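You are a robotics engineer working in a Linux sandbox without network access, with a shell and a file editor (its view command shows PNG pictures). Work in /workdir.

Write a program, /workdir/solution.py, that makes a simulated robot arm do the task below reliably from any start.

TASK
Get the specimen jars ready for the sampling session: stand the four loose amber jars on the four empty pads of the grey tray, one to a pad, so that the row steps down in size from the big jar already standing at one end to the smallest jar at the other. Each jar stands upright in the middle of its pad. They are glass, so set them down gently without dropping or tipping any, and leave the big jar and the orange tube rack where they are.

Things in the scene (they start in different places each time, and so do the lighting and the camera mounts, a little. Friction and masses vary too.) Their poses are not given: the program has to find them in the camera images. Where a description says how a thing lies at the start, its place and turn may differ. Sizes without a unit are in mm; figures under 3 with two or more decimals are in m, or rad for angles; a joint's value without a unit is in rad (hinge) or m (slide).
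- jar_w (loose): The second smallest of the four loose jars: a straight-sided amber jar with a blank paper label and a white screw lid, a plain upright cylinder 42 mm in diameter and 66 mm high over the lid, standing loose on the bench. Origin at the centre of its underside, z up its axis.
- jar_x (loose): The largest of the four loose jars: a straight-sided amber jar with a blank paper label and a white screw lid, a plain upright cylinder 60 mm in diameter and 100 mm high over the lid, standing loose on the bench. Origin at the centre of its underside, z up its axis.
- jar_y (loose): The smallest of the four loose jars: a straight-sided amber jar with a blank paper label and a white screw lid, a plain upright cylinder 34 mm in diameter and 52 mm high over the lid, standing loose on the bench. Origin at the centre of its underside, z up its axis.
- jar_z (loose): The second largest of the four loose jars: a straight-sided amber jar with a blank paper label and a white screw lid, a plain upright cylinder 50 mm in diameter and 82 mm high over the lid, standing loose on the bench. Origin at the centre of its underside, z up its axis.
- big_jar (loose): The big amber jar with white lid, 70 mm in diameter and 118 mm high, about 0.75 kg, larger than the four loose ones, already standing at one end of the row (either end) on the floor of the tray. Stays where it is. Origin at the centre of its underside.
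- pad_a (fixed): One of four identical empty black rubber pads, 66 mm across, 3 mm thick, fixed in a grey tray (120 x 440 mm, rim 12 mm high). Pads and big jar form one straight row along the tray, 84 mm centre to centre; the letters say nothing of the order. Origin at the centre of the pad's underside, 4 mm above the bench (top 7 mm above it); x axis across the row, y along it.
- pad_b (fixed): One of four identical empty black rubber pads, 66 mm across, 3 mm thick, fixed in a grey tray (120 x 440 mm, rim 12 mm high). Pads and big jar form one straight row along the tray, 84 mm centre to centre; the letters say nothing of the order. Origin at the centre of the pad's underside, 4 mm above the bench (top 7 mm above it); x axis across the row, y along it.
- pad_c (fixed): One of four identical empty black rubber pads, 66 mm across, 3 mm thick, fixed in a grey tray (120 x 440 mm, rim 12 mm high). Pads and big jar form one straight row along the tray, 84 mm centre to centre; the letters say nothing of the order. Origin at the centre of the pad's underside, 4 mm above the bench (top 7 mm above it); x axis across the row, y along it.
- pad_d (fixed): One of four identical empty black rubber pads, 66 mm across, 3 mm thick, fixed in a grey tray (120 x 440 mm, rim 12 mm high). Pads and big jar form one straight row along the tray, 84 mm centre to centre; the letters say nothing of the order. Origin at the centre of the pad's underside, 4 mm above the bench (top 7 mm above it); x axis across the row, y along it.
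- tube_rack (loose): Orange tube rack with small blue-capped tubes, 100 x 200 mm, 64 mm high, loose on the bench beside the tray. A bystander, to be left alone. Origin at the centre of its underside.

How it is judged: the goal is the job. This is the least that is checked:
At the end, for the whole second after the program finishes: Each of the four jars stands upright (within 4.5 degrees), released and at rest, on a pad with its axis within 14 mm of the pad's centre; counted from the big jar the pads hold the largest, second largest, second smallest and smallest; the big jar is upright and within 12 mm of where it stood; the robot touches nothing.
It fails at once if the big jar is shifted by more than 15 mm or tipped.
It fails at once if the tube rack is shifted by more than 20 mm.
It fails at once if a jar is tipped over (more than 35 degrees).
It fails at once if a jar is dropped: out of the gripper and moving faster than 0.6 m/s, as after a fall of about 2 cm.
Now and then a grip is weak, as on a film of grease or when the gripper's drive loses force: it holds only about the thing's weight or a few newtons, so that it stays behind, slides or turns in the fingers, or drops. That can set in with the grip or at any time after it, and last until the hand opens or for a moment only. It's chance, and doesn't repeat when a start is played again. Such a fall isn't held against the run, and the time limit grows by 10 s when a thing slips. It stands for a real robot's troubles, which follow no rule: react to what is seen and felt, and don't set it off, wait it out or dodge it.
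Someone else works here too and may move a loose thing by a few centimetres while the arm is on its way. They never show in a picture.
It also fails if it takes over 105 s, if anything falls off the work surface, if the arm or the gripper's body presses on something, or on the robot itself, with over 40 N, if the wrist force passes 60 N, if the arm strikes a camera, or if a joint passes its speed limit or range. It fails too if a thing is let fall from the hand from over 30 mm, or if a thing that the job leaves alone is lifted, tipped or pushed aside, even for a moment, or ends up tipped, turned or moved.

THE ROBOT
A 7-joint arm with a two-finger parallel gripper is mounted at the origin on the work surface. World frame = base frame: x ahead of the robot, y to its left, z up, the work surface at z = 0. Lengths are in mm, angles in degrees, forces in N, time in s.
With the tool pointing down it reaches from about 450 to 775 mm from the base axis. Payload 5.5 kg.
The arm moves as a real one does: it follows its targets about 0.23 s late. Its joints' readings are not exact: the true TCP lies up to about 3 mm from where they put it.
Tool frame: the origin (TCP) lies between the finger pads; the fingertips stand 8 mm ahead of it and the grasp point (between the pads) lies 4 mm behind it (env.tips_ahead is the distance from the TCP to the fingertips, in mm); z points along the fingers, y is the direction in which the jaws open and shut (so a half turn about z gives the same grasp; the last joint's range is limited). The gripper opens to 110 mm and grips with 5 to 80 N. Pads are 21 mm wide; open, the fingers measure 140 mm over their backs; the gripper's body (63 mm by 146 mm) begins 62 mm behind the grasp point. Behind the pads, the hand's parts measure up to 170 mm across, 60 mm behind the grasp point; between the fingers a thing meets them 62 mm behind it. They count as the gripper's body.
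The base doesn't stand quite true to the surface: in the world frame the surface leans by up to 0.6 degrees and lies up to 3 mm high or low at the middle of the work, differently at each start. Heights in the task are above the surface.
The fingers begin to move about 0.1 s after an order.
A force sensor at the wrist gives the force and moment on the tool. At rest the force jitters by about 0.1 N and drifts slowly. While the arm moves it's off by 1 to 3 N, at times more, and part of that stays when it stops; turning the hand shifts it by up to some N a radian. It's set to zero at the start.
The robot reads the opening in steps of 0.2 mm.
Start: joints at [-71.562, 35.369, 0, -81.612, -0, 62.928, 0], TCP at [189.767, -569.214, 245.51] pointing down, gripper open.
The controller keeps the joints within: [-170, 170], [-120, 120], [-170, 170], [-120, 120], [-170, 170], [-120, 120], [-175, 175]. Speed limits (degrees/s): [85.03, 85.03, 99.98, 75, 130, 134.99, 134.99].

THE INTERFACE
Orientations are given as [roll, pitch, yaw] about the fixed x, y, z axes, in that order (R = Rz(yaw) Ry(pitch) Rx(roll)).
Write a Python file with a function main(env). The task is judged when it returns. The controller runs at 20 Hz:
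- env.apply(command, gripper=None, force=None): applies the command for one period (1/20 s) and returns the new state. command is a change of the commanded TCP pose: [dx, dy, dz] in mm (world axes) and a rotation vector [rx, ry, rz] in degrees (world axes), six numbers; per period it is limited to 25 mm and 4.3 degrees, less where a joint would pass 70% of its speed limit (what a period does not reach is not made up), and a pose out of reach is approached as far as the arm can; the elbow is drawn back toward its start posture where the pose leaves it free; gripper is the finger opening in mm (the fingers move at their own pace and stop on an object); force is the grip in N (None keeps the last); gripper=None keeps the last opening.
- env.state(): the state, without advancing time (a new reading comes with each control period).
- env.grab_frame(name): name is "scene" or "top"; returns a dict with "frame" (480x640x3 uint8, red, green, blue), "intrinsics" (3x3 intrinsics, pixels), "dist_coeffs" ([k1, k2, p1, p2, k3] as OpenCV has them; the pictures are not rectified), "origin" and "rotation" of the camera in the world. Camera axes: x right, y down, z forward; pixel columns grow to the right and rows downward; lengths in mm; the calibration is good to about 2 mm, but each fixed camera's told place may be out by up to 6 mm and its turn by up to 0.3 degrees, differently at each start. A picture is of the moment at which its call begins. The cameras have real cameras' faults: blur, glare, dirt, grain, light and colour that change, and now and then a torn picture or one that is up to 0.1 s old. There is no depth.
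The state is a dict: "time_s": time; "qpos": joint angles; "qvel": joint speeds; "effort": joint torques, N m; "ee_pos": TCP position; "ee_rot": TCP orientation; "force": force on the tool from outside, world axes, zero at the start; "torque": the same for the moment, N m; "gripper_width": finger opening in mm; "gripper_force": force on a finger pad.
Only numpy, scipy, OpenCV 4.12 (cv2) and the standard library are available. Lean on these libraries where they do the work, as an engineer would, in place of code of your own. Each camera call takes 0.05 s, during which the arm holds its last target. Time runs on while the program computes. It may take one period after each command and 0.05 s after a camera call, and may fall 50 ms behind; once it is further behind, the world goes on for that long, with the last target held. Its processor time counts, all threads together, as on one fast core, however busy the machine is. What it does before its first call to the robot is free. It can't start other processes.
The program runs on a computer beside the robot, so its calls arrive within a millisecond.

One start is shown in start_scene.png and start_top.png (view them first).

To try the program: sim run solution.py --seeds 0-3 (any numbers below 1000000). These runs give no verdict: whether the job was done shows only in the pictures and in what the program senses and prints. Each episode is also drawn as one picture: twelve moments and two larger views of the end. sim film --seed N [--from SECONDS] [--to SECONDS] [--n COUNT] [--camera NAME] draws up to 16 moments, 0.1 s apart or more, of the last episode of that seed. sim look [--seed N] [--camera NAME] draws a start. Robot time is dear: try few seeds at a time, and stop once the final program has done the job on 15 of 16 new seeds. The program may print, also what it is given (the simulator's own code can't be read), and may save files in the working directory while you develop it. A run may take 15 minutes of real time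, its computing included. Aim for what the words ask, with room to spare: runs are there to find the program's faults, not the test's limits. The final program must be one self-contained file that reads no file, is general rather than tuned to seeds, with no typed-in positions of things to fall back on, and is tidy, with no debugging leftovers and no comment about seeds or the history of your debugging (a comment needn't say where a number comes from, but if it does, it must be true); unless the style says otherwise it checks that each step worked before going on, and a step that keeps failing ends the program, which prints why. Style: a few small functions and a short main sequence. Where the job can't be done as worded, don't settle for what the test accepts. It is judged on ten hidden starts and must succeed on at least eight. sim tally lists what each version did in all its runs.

View /workdir/start_scene.png

View /workdir/start_top.png

```bash
cd /workdir; ls -la; sim --help; sim run --help; sim look --help; nproc; python3 -c "import cv2,scipy,numpy;print(cv2.__version__,scipy.__version__,numpy.__version__)"
```

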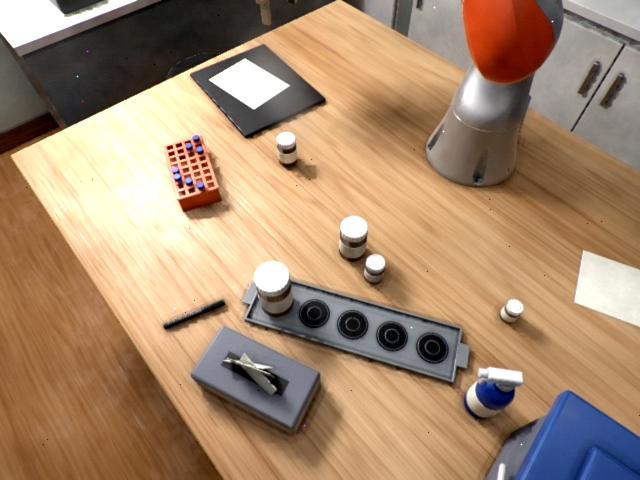

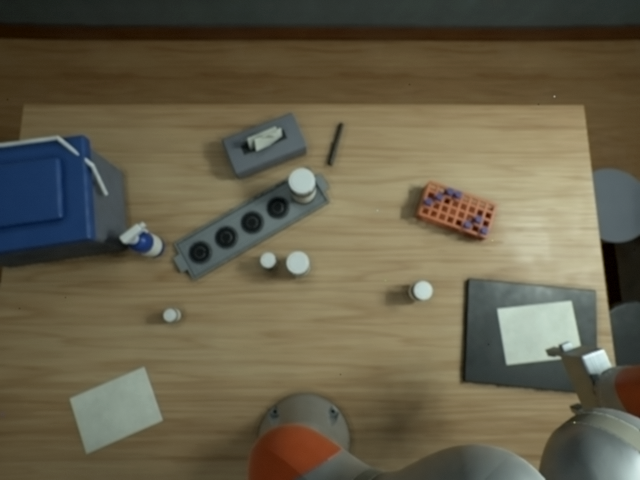

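```text
total 760
drwxr-xr-x  3 agent agent   4096 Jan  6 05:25 .
drwxr-xr-x 23 root  root    4096 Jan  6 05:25 ..
drwxr-xr-x  2 agent agent   4096 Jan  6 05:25 pics
-rw-r--r--  1 agent agent 455709 Jan  1  1970 start_scene.png
-rw-r--r--  1 agent agent 306361 Jan  1  1970 start_top.png
usage: sim [-h] {run,look,film,tally} ...

positional arguments:
  {run,look,film,tally}

options:
  -h, --help            show this help message and exit
usage: sim run [-h] [--seeds SEEDS] [--film] program

positional arguments:
  program

options:
  -h, --help     show this help message and exit
  --seeds SEEDS
  --film
usage: sim look [-h] [--seed SEED] [--camera CAMERA]

options:
  -h, --help       show this help message and exit
  --seed SEED
  --camera CAMERA
4
4.12.0 1.16.1 2.3.5
```

```bash
cd /workdir; mkdir -p data; cat > grab.py <<'E'
import numpy as np, pickle, time, os
def main(env):
    s=env.state(); print(s)
    fr=[env.grab_frame(n) for _ in range(5) for n in ("top","scene")]
    for f in fr[:2]: print({k:v for k,v in f.items() if k!='frame'})
    print([a for a in dir(env) if not a.startswith('_')])
    pickle.dump(fr,open('/workdir/data/g_%d.pkl'%int(time.time()*1000),'wb'))
E
time sim run grab.py --seeds 0-1; ls data pics; time sim look --seed 2; ls pics
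```

```text
seed 0: ran (1.8 s)
  peaks (forces smoothed over 0.04 s; joint_speed as a share of its limit): {'wrist_N': 0.03, 'joint_speed': 0.0}
  printed:
    {'time_s': 0.0, 'qpos': array([-7.15637853e+01,  3.53679335e+01,  2.59412393e-03, -8.16115653e+01,
           -6.65124048e-06,  6.29244276e+01,  2.55826430e-03]), 'qvel': array([-0.22603821, -0.08757157, -0.1861887 ,  0.00316671,  0.11269708,
            0.34868966,  0.0318499 ]), 'effort': array([-9.81795313e-02, -5.98229586e+01, -5.59924920e-01,  2.47909441e+01,
           -6.56301669e-01, -1.30913458e-02,  1.25994252e-02]), 'ee_pos': array([ 189.78444708, -569.23196739,  245.52151089]), 'ee_rot': array([1.79998500e+02, 9.60735083e-02, 1.08435772e+02]), 'force': array([0., 0., 0.]), 'torque': array([-0.00146493, -0.00094757, -0.00220349]), 'gripper_force': 0.0, 'gripper_width': 110.432}
    {'intrinsics': array([[423.28,   0.  , 319.5 ],
           [  0.  , 423.28, 239.5 ],
           [  0.  ,   0.  ,   1.  ]]), 'dist_coeffs': array([-0.05,  0.06,  0.  ,  0.  ,  0.  ]), 'origin': array([ 338.03446288,  -66.15011493, 1168.03162814]), 'rotation': array([-171.05593828,    0.21303419,  -90.41911695])}
    {'intrinsics': array([[435.7 ,   0.  , 324.36],
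           [  0.  , 435.16, 240.75],
           [  0.  ,   0.  ,   1.  ]]), 'dist_coeffs': array([-0.05472,  0.05893, -0.00073,  0.0007 , -0.01938]), 'origin': array([835.45495216, 367.09157092, 868.98748951]), 'rotation': array([-147.50522264,   -0.64282865,  142.04012473])}
    ['Unreachable', 'apply', 'grab_frame', 'state', 'tips_ahead']
seed 1: ran (1.8 s)
  peaks (forces smoothed over 0.04 s; joint_speed as a share of its limit): {'wrist_N': 0.03, 'joint_speed': 0.0}
  printed:
    {'time_s': 0.0, 'qpos': array([-7.15621437e+01,  3.53694431e+01,  3.05482426e-04, -8.16131982e+01,
            4.53296330e-04,  6.29287721e+01, -6.87086570e-04]), 'qvel': array([-0.18817725, -0.02161976,  0.23841449,  0.17552691,  0.13950647,
            0.18532093,  0.09689089]), 'effort': array([ 4.82909868e-01, -5.99198623e+01, -2.72415553e-01,  2.47544422e+01,
           -6.13931917e-01,  3.11886477e-03,  1.23223538e-02]), 'ee_pos': array([ 189.76989206, -569.19789157,  245.49549702]), 'ee_rot': array([1.79999420e+02, 8.85865954e-02, 1.08438586e+02]), 'force': array([0., 0., 0.]), 'torque': array([ 0.00217442, -0.00497498,  0.0014719 ]), 'gripper_force': 0.0, 'gripper_width': 110.432}
    {'intrinsics': array([[423.28,   0.  , 319.5 ],
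           [  0.  , 423.28, 239.5 ],
           [  0.  ,   0.  ,   1.  ]]), 'dist_coeffs': array([-0.05,  0.06,  0.  ,  0.  ,  0.  ]), 'origin': array([ 330.16084293,  -48.4253581 , 1187.83399571]), 'rotation': array([-171.02108155,    0.19044082,  -91.14334954])}
    {'intrinsics': array([[435.7 ,   0.  , 324.36],
           [  0.  , 435.16, 240.75],
           [  0.  ,   0.  ,   1.  ]]), 'dist_coeffs': array([-0.05472,  0.05893, -0.00073,  0.0007 , -0.01938]), 'origin': array([844.91363665, 350.95858742, 822.53775655]), 'rotation': array([-147.08122087,   -0.61160407,  139.62778831])}
    ['Unreachable', 'apply', 'grab_frame', 'state', 'tips_ahead']
2 run
data:
g_1799213286757.pkl
g_1799213286935.pkl

pics:
picture: /workdir/pics/look_1.png
look_1.png

real	0m4.908s
user	0m0.026s
sys	0m0.000s

real	0m1.734s
user	0m0.027s
sys	0m0.000s
```

```bash
cd /workdir; sim run grab.py --seeds 2-23 | grep -v '^  ' ; ls pics data; cat > mont.py <<'E'
import pickle,glob,cv2,numpy as np
fs=sorted(glob.glob('data/g_*.pkl'))
for c,n in enumerate(('top','scene')):
  for k in range(0,len(fs),12):
    ims=[pickle.load(open(f,'rb'))[c]['frame'][:,:,::-1] for f in fs[k:k+12]]
    cv2.imwrite(f'm_{n}{k//12}.png',np.vstack([np.hstack(ims[i:i+3]) for i in range(0,12,3)]))
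E
python3 mont.py
```

View /workdir/m_top0.png

View /workdir/m_scene0.png

```text
seed 2: ran (1.8 s)
seed 3: ran (1.8 s)
seed 4: ran (1.8 s)
seed 5: ran (1.8 s)
seed 6: ran (1.8 s)
seed 7: ran (1.8 s)
seed 8: ran (1.8 s)
seed 9: ran (1.8 s)
seed 10: ran (1.8 s)
seed 11: ran (1.8 s)
seed 12: ran (1.8 s)
seed 13: ran (1.8 s)
seed 14: ran (1.8 s)
seed 15: ran (1.8 s)
seed 16: ran (1.8 s)
seed 17: ran (1.8 s)
seed 18: ran (1.8 s)
seed 19: ran (1.8 s)
seed 20: ran (1.8 s)
seed 21: ran (1.8 s)
seed 22: ran (1.8 s)
seed 23: ran (1.8 s)
22 run
data:
g_1799213286757.pkl
g_1799213286935.pkl
g_1799213300849.pkl
g_1799213301300.pkl
g_1799213301410.pkl
g_1799213301515.pkl
g_1799213306670.pkl
g_1799213307072.pkl
g_1799213307255.pkl
g_1799213307482.pkl
g_1799213313219.pkl
g_1799213313305.pkl
g_1799213313924.pkl
g_1799213314263.pkl
g_1799213318935.pkl
g_1799213319031.pkl
g_1799213319836.pkl
g_1799213320031.pkl
g_1799213324400.pkl
g_1799213324401.pkl
g_1799213325547.pkl
g_1799213325658.pkl
g_1799213328579.pkl
g_1799213328669.pkl

pics:
look_1.png
```

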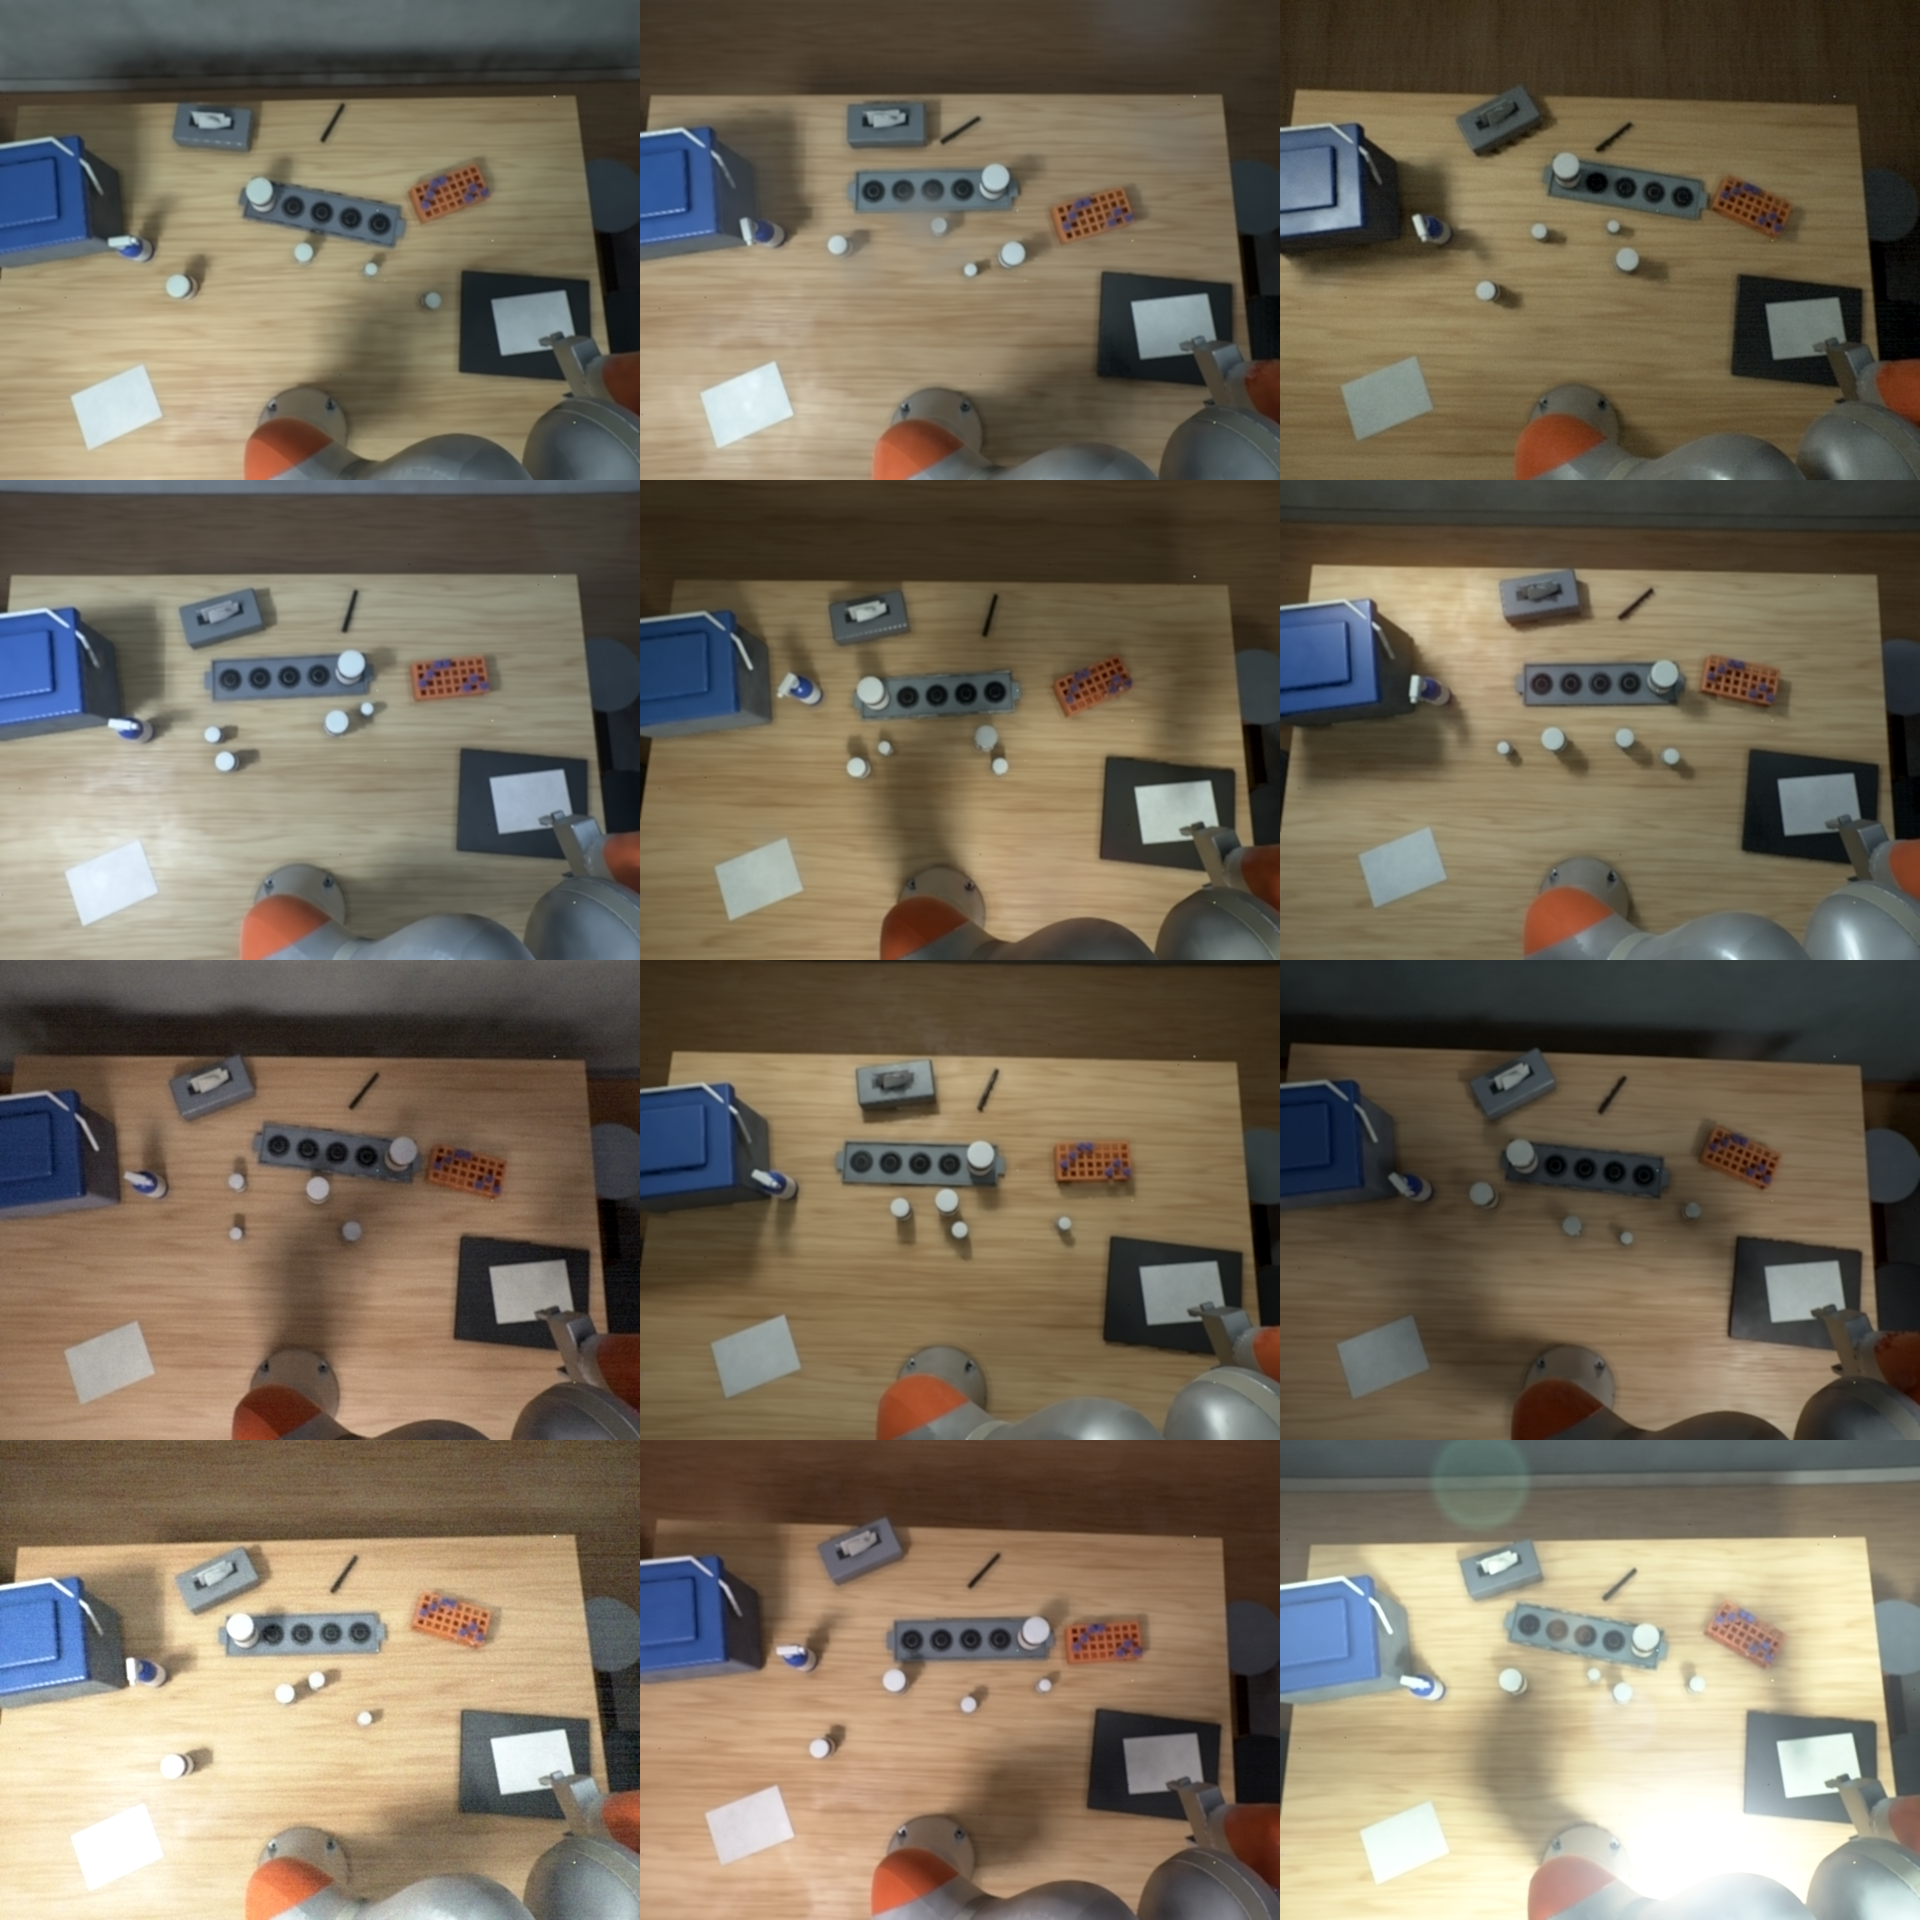

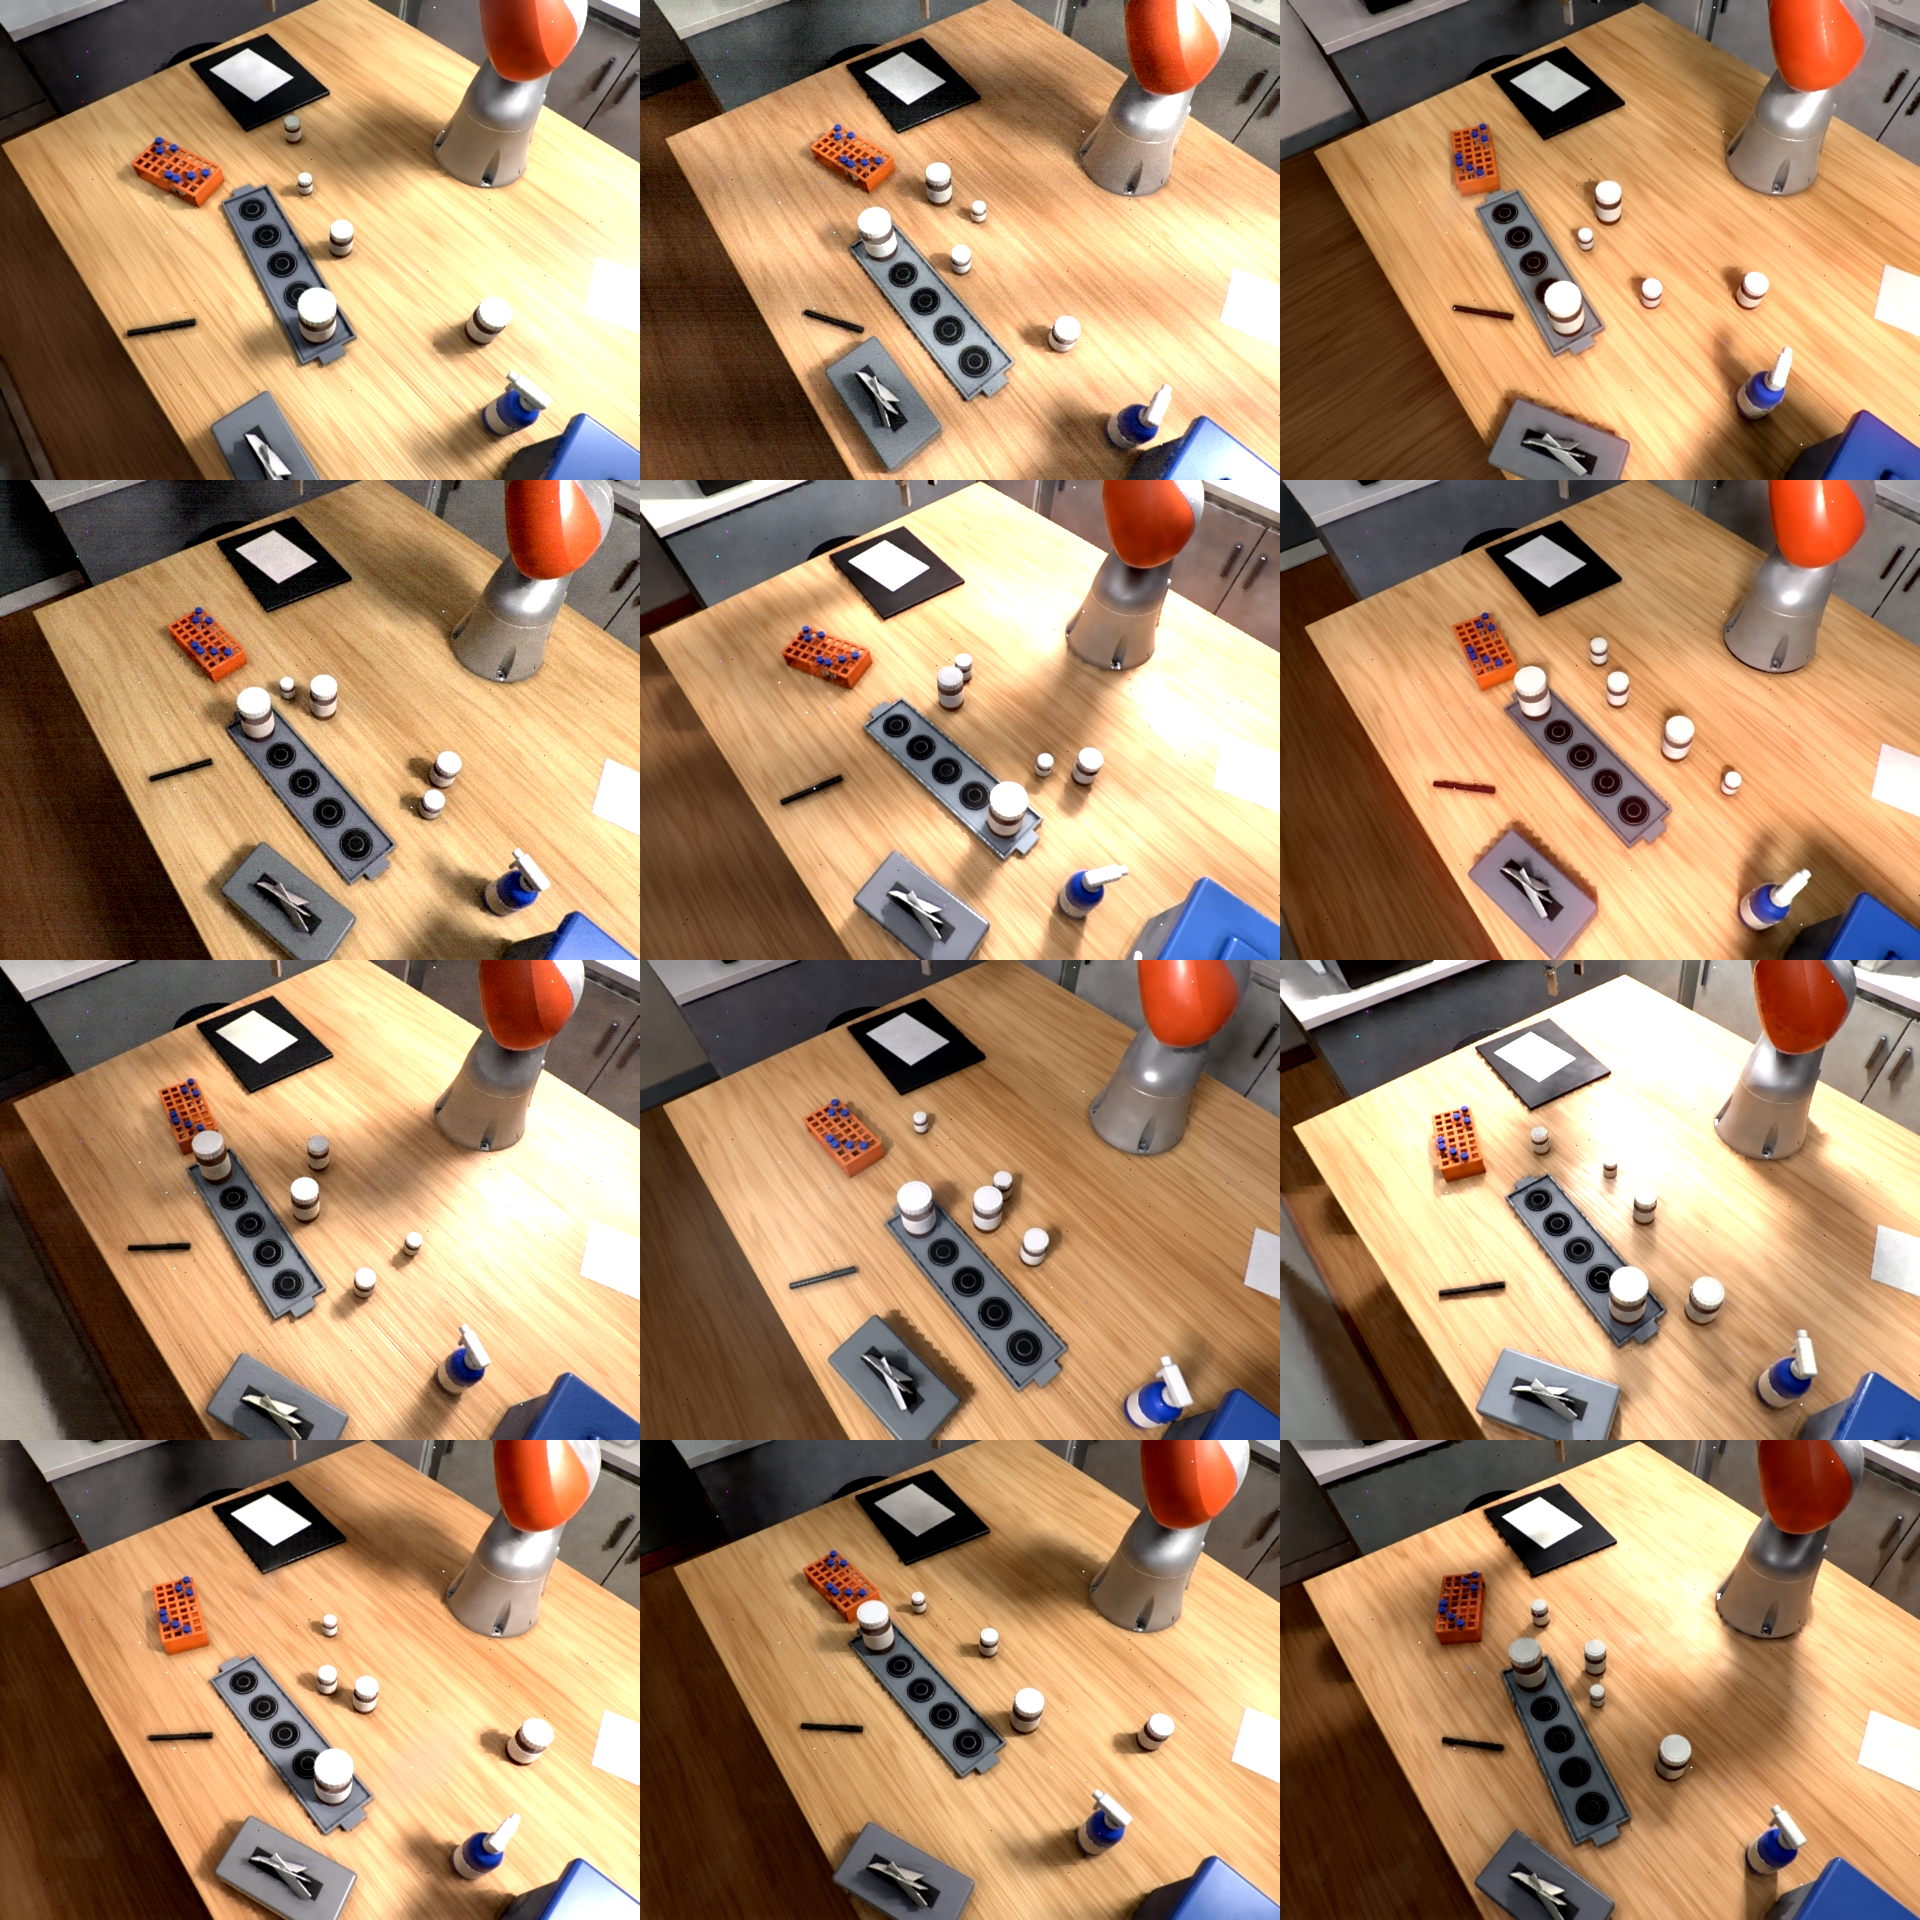

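```bash
cd /workdir; cat > z.py <<'E'
import pickle,glob,cv2,numpy as np
fs=sorted(glob.glob('data/g_*.pkl'))
out=[]
for k in (4,11):
    fr=pickle.load(open(fs[k],'rb'))
    t=np.median([f['frame'] for f in fr[0::2]],0).astype(np.uint8)[150:330,190:430,::-1]
    s=np.median([f['frame'] for f in fr[1::2]],0).astype(np.uint8)[160:400,200:500,::-1]
    out.append(np.hstack([cv2.resize(t,(960,720),interpolation=cv2.INTER_CUBIC),cv2.resize(s,(900,720),interpolation=cv2.INTER_CUBIC)]))
cv2.imwrite('z.png',np.vstack(out))
fr=pickle.load(open(fs[4],'rb'))
for c in (0,1): print([f['frame'].mean((0,1)).round(1) for f in fr[c::2]],[f['origin'] for f in fr[c::2]])
E
python3 z.py
```

View /workdir/z.png

View /workdir/m_top1.png

```text
[array([102.7,  91.1,  69.8]), array([103.8,  92. ,  70.5]), array([104.4,  92.6,  71.1]), array([103.8,  92.1,  70.8]), array([102.7,  91.2,  70. ])] [array([ 328.38941859,  -60.07560097, 1193.92095979]), array([ 328.38941859,  -60.07560097, 1193.92095979]), array([ 328.38941859,  -60.07560097, 1193.92095979]), array([ 328.38941859,  -60.07560097, 1193.92095979]), array([ 328.38941859,  -60.07560097, 1193.92095979])]
[array([182.6, 157.7, 131.2]), array([182.3, 157.5, 131.2]), array([181.7, 157.1, 130.9]), array([182.6, 158. , 131.8]), array([180.7, 155.5, 128.8])] [array([856.40595434, 389.2227127 , 850.88891308]), array([856.40595434, 389.2227127 , 850.88891308]), array([856.40595434, 389.2227127 , 850.88891308]), array([856.40595434, 389.2227127 , 850.88891308]), array([856.40595434, 389.2227127 , 850.88891308])]
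```

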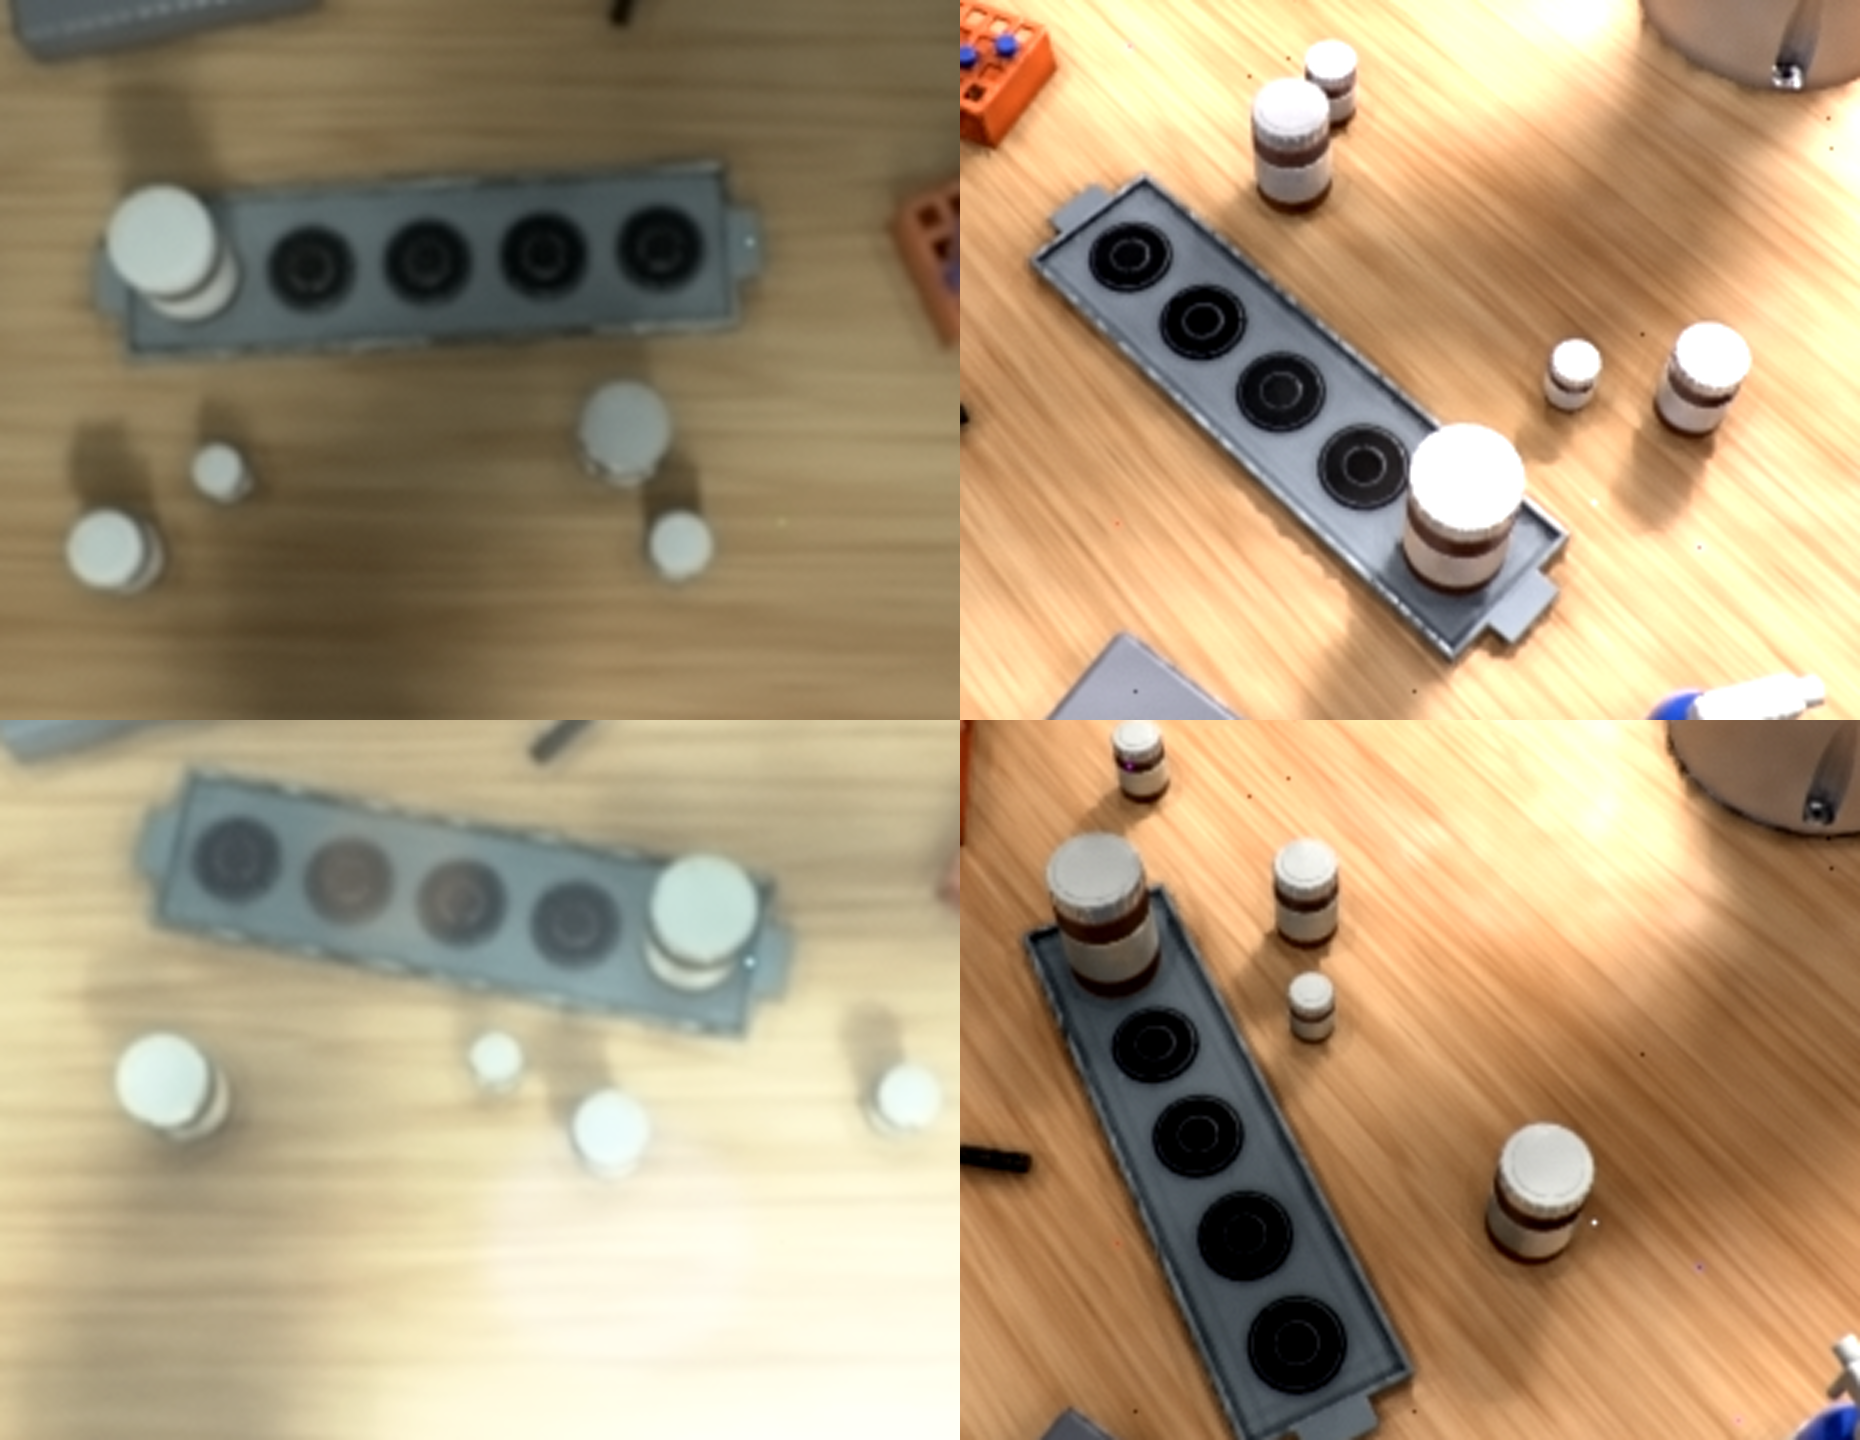

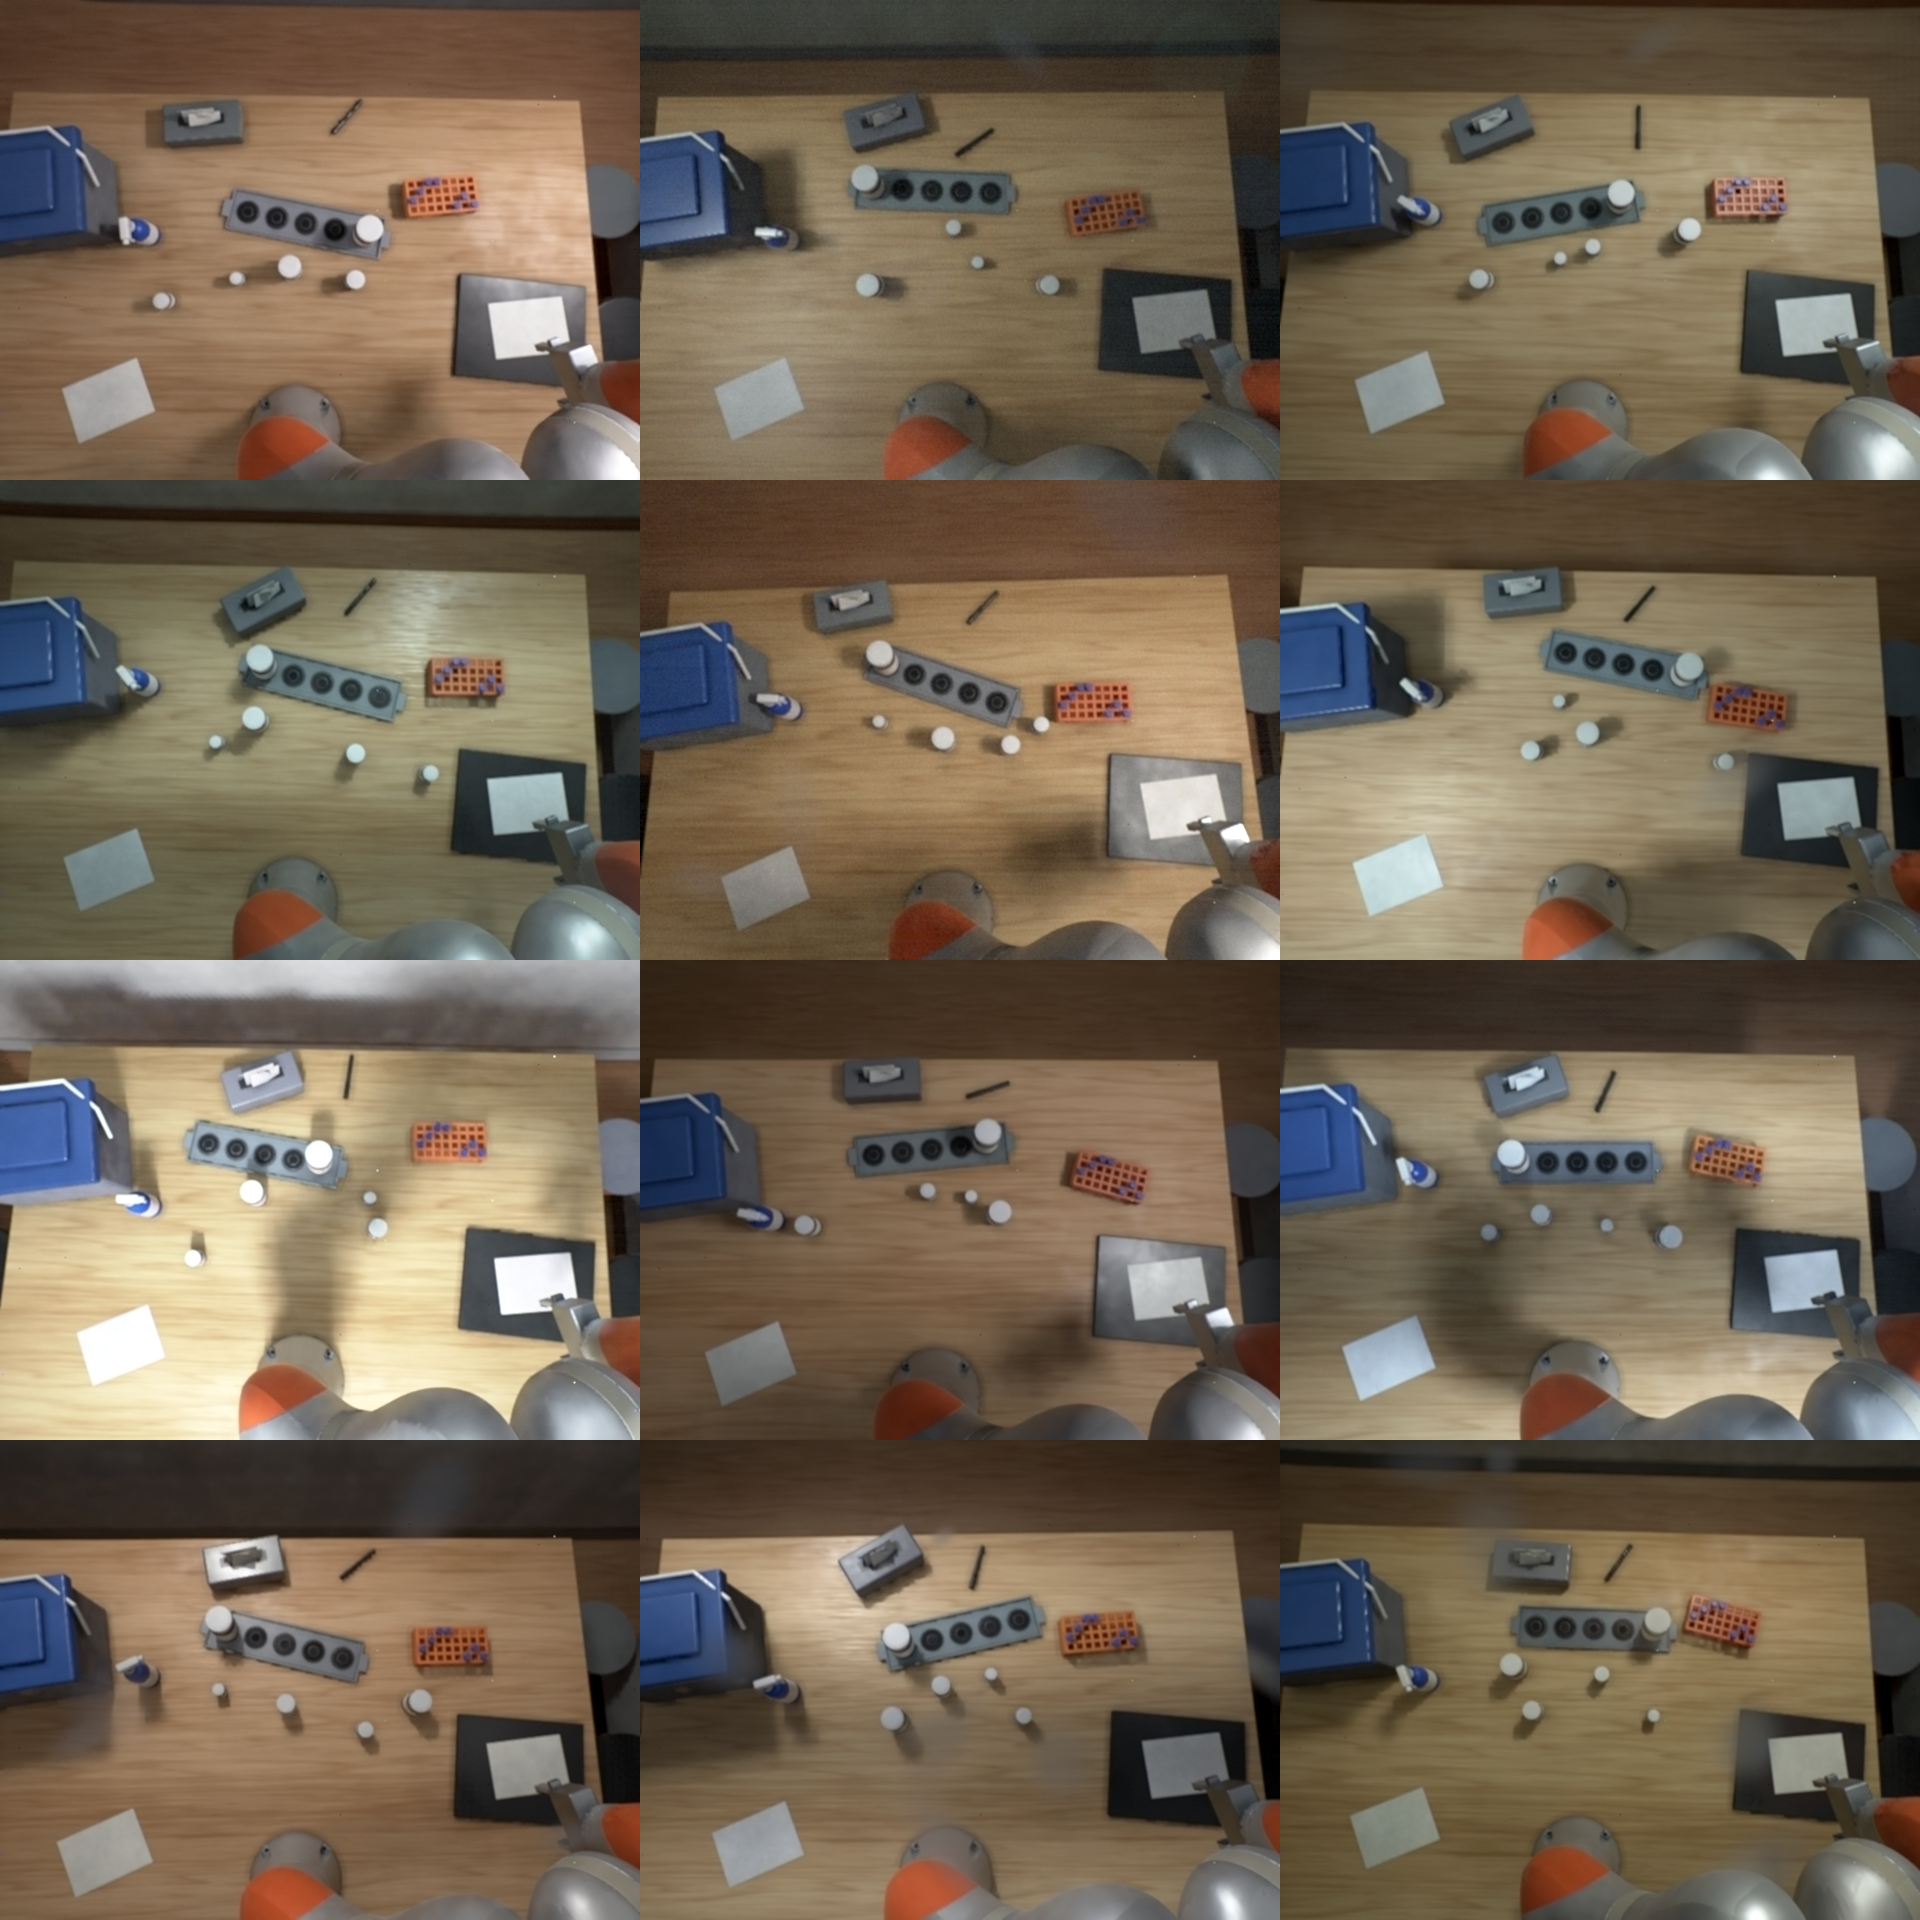

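```bash
cd /workdir; cat > p0.py <<'E'
import pickle,glob,cv2,numpy as np
from scipy.spatial.transform import Rotation as Rot
from scipy import ndimage as ndi
fs=sorted(glob.glob('data/g_*.pkl'))
class V:
    def __init__(s,fr):
        f=fr[0]; s.K=f['intrinsics'];s.d=f['dist_coeffs'];s.o=f['origin'];s.R=Rot.from_euler('xyz',f['rotation'],degrees=True).as_matrix()
        s.im=np.median([f['frame'] for f in fr],0).astype(np.float32)
    def px(s,P):
        c=(P-s.o)@s.R; u=c[...,:2]/c[...,2:]; r=(u**2).sum(-1,keepdims=True)
        u=u*(1+r*(s.d[0]+r*(s.d[1]+r*s.d[4])))
        return (u*[s.K[0,0],s.K[1,1]]+s.K[:2,2]).astype(np.float32)
    def at(s,P): return cv2.remap(s.im,s.px(P),None,cv2.INTER_LINEAR)
if __name__=='__main__':
    fr=pickle.load(open(fs[19],'rb')); t,s=V(fr[0::2]),V(fr[1::2])
    X,Y=np.meshgrid(np.arange(900,250,-1.),np.arange(600,-550,-1.),indexing='ij')
    rows=[]
    for z in (7,82,200):
        P=np.dstack([X,Y,0*X+z]); rows.append(np.hstack([t.at(P),s.at(P)]))
    cv2.imwrite('z.png',cv2.resize(np.vstack(rows)[:,:,::-1],None,fx=.8,fy=.8))
E
python3 p0.py
```

View /workdir/z.png

```text
[ WARN:0@0.648] global loadsave.cpp:1063 imwrite_ Unsupported depth image for selected encoder is fallbacked to CV_8U.
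```

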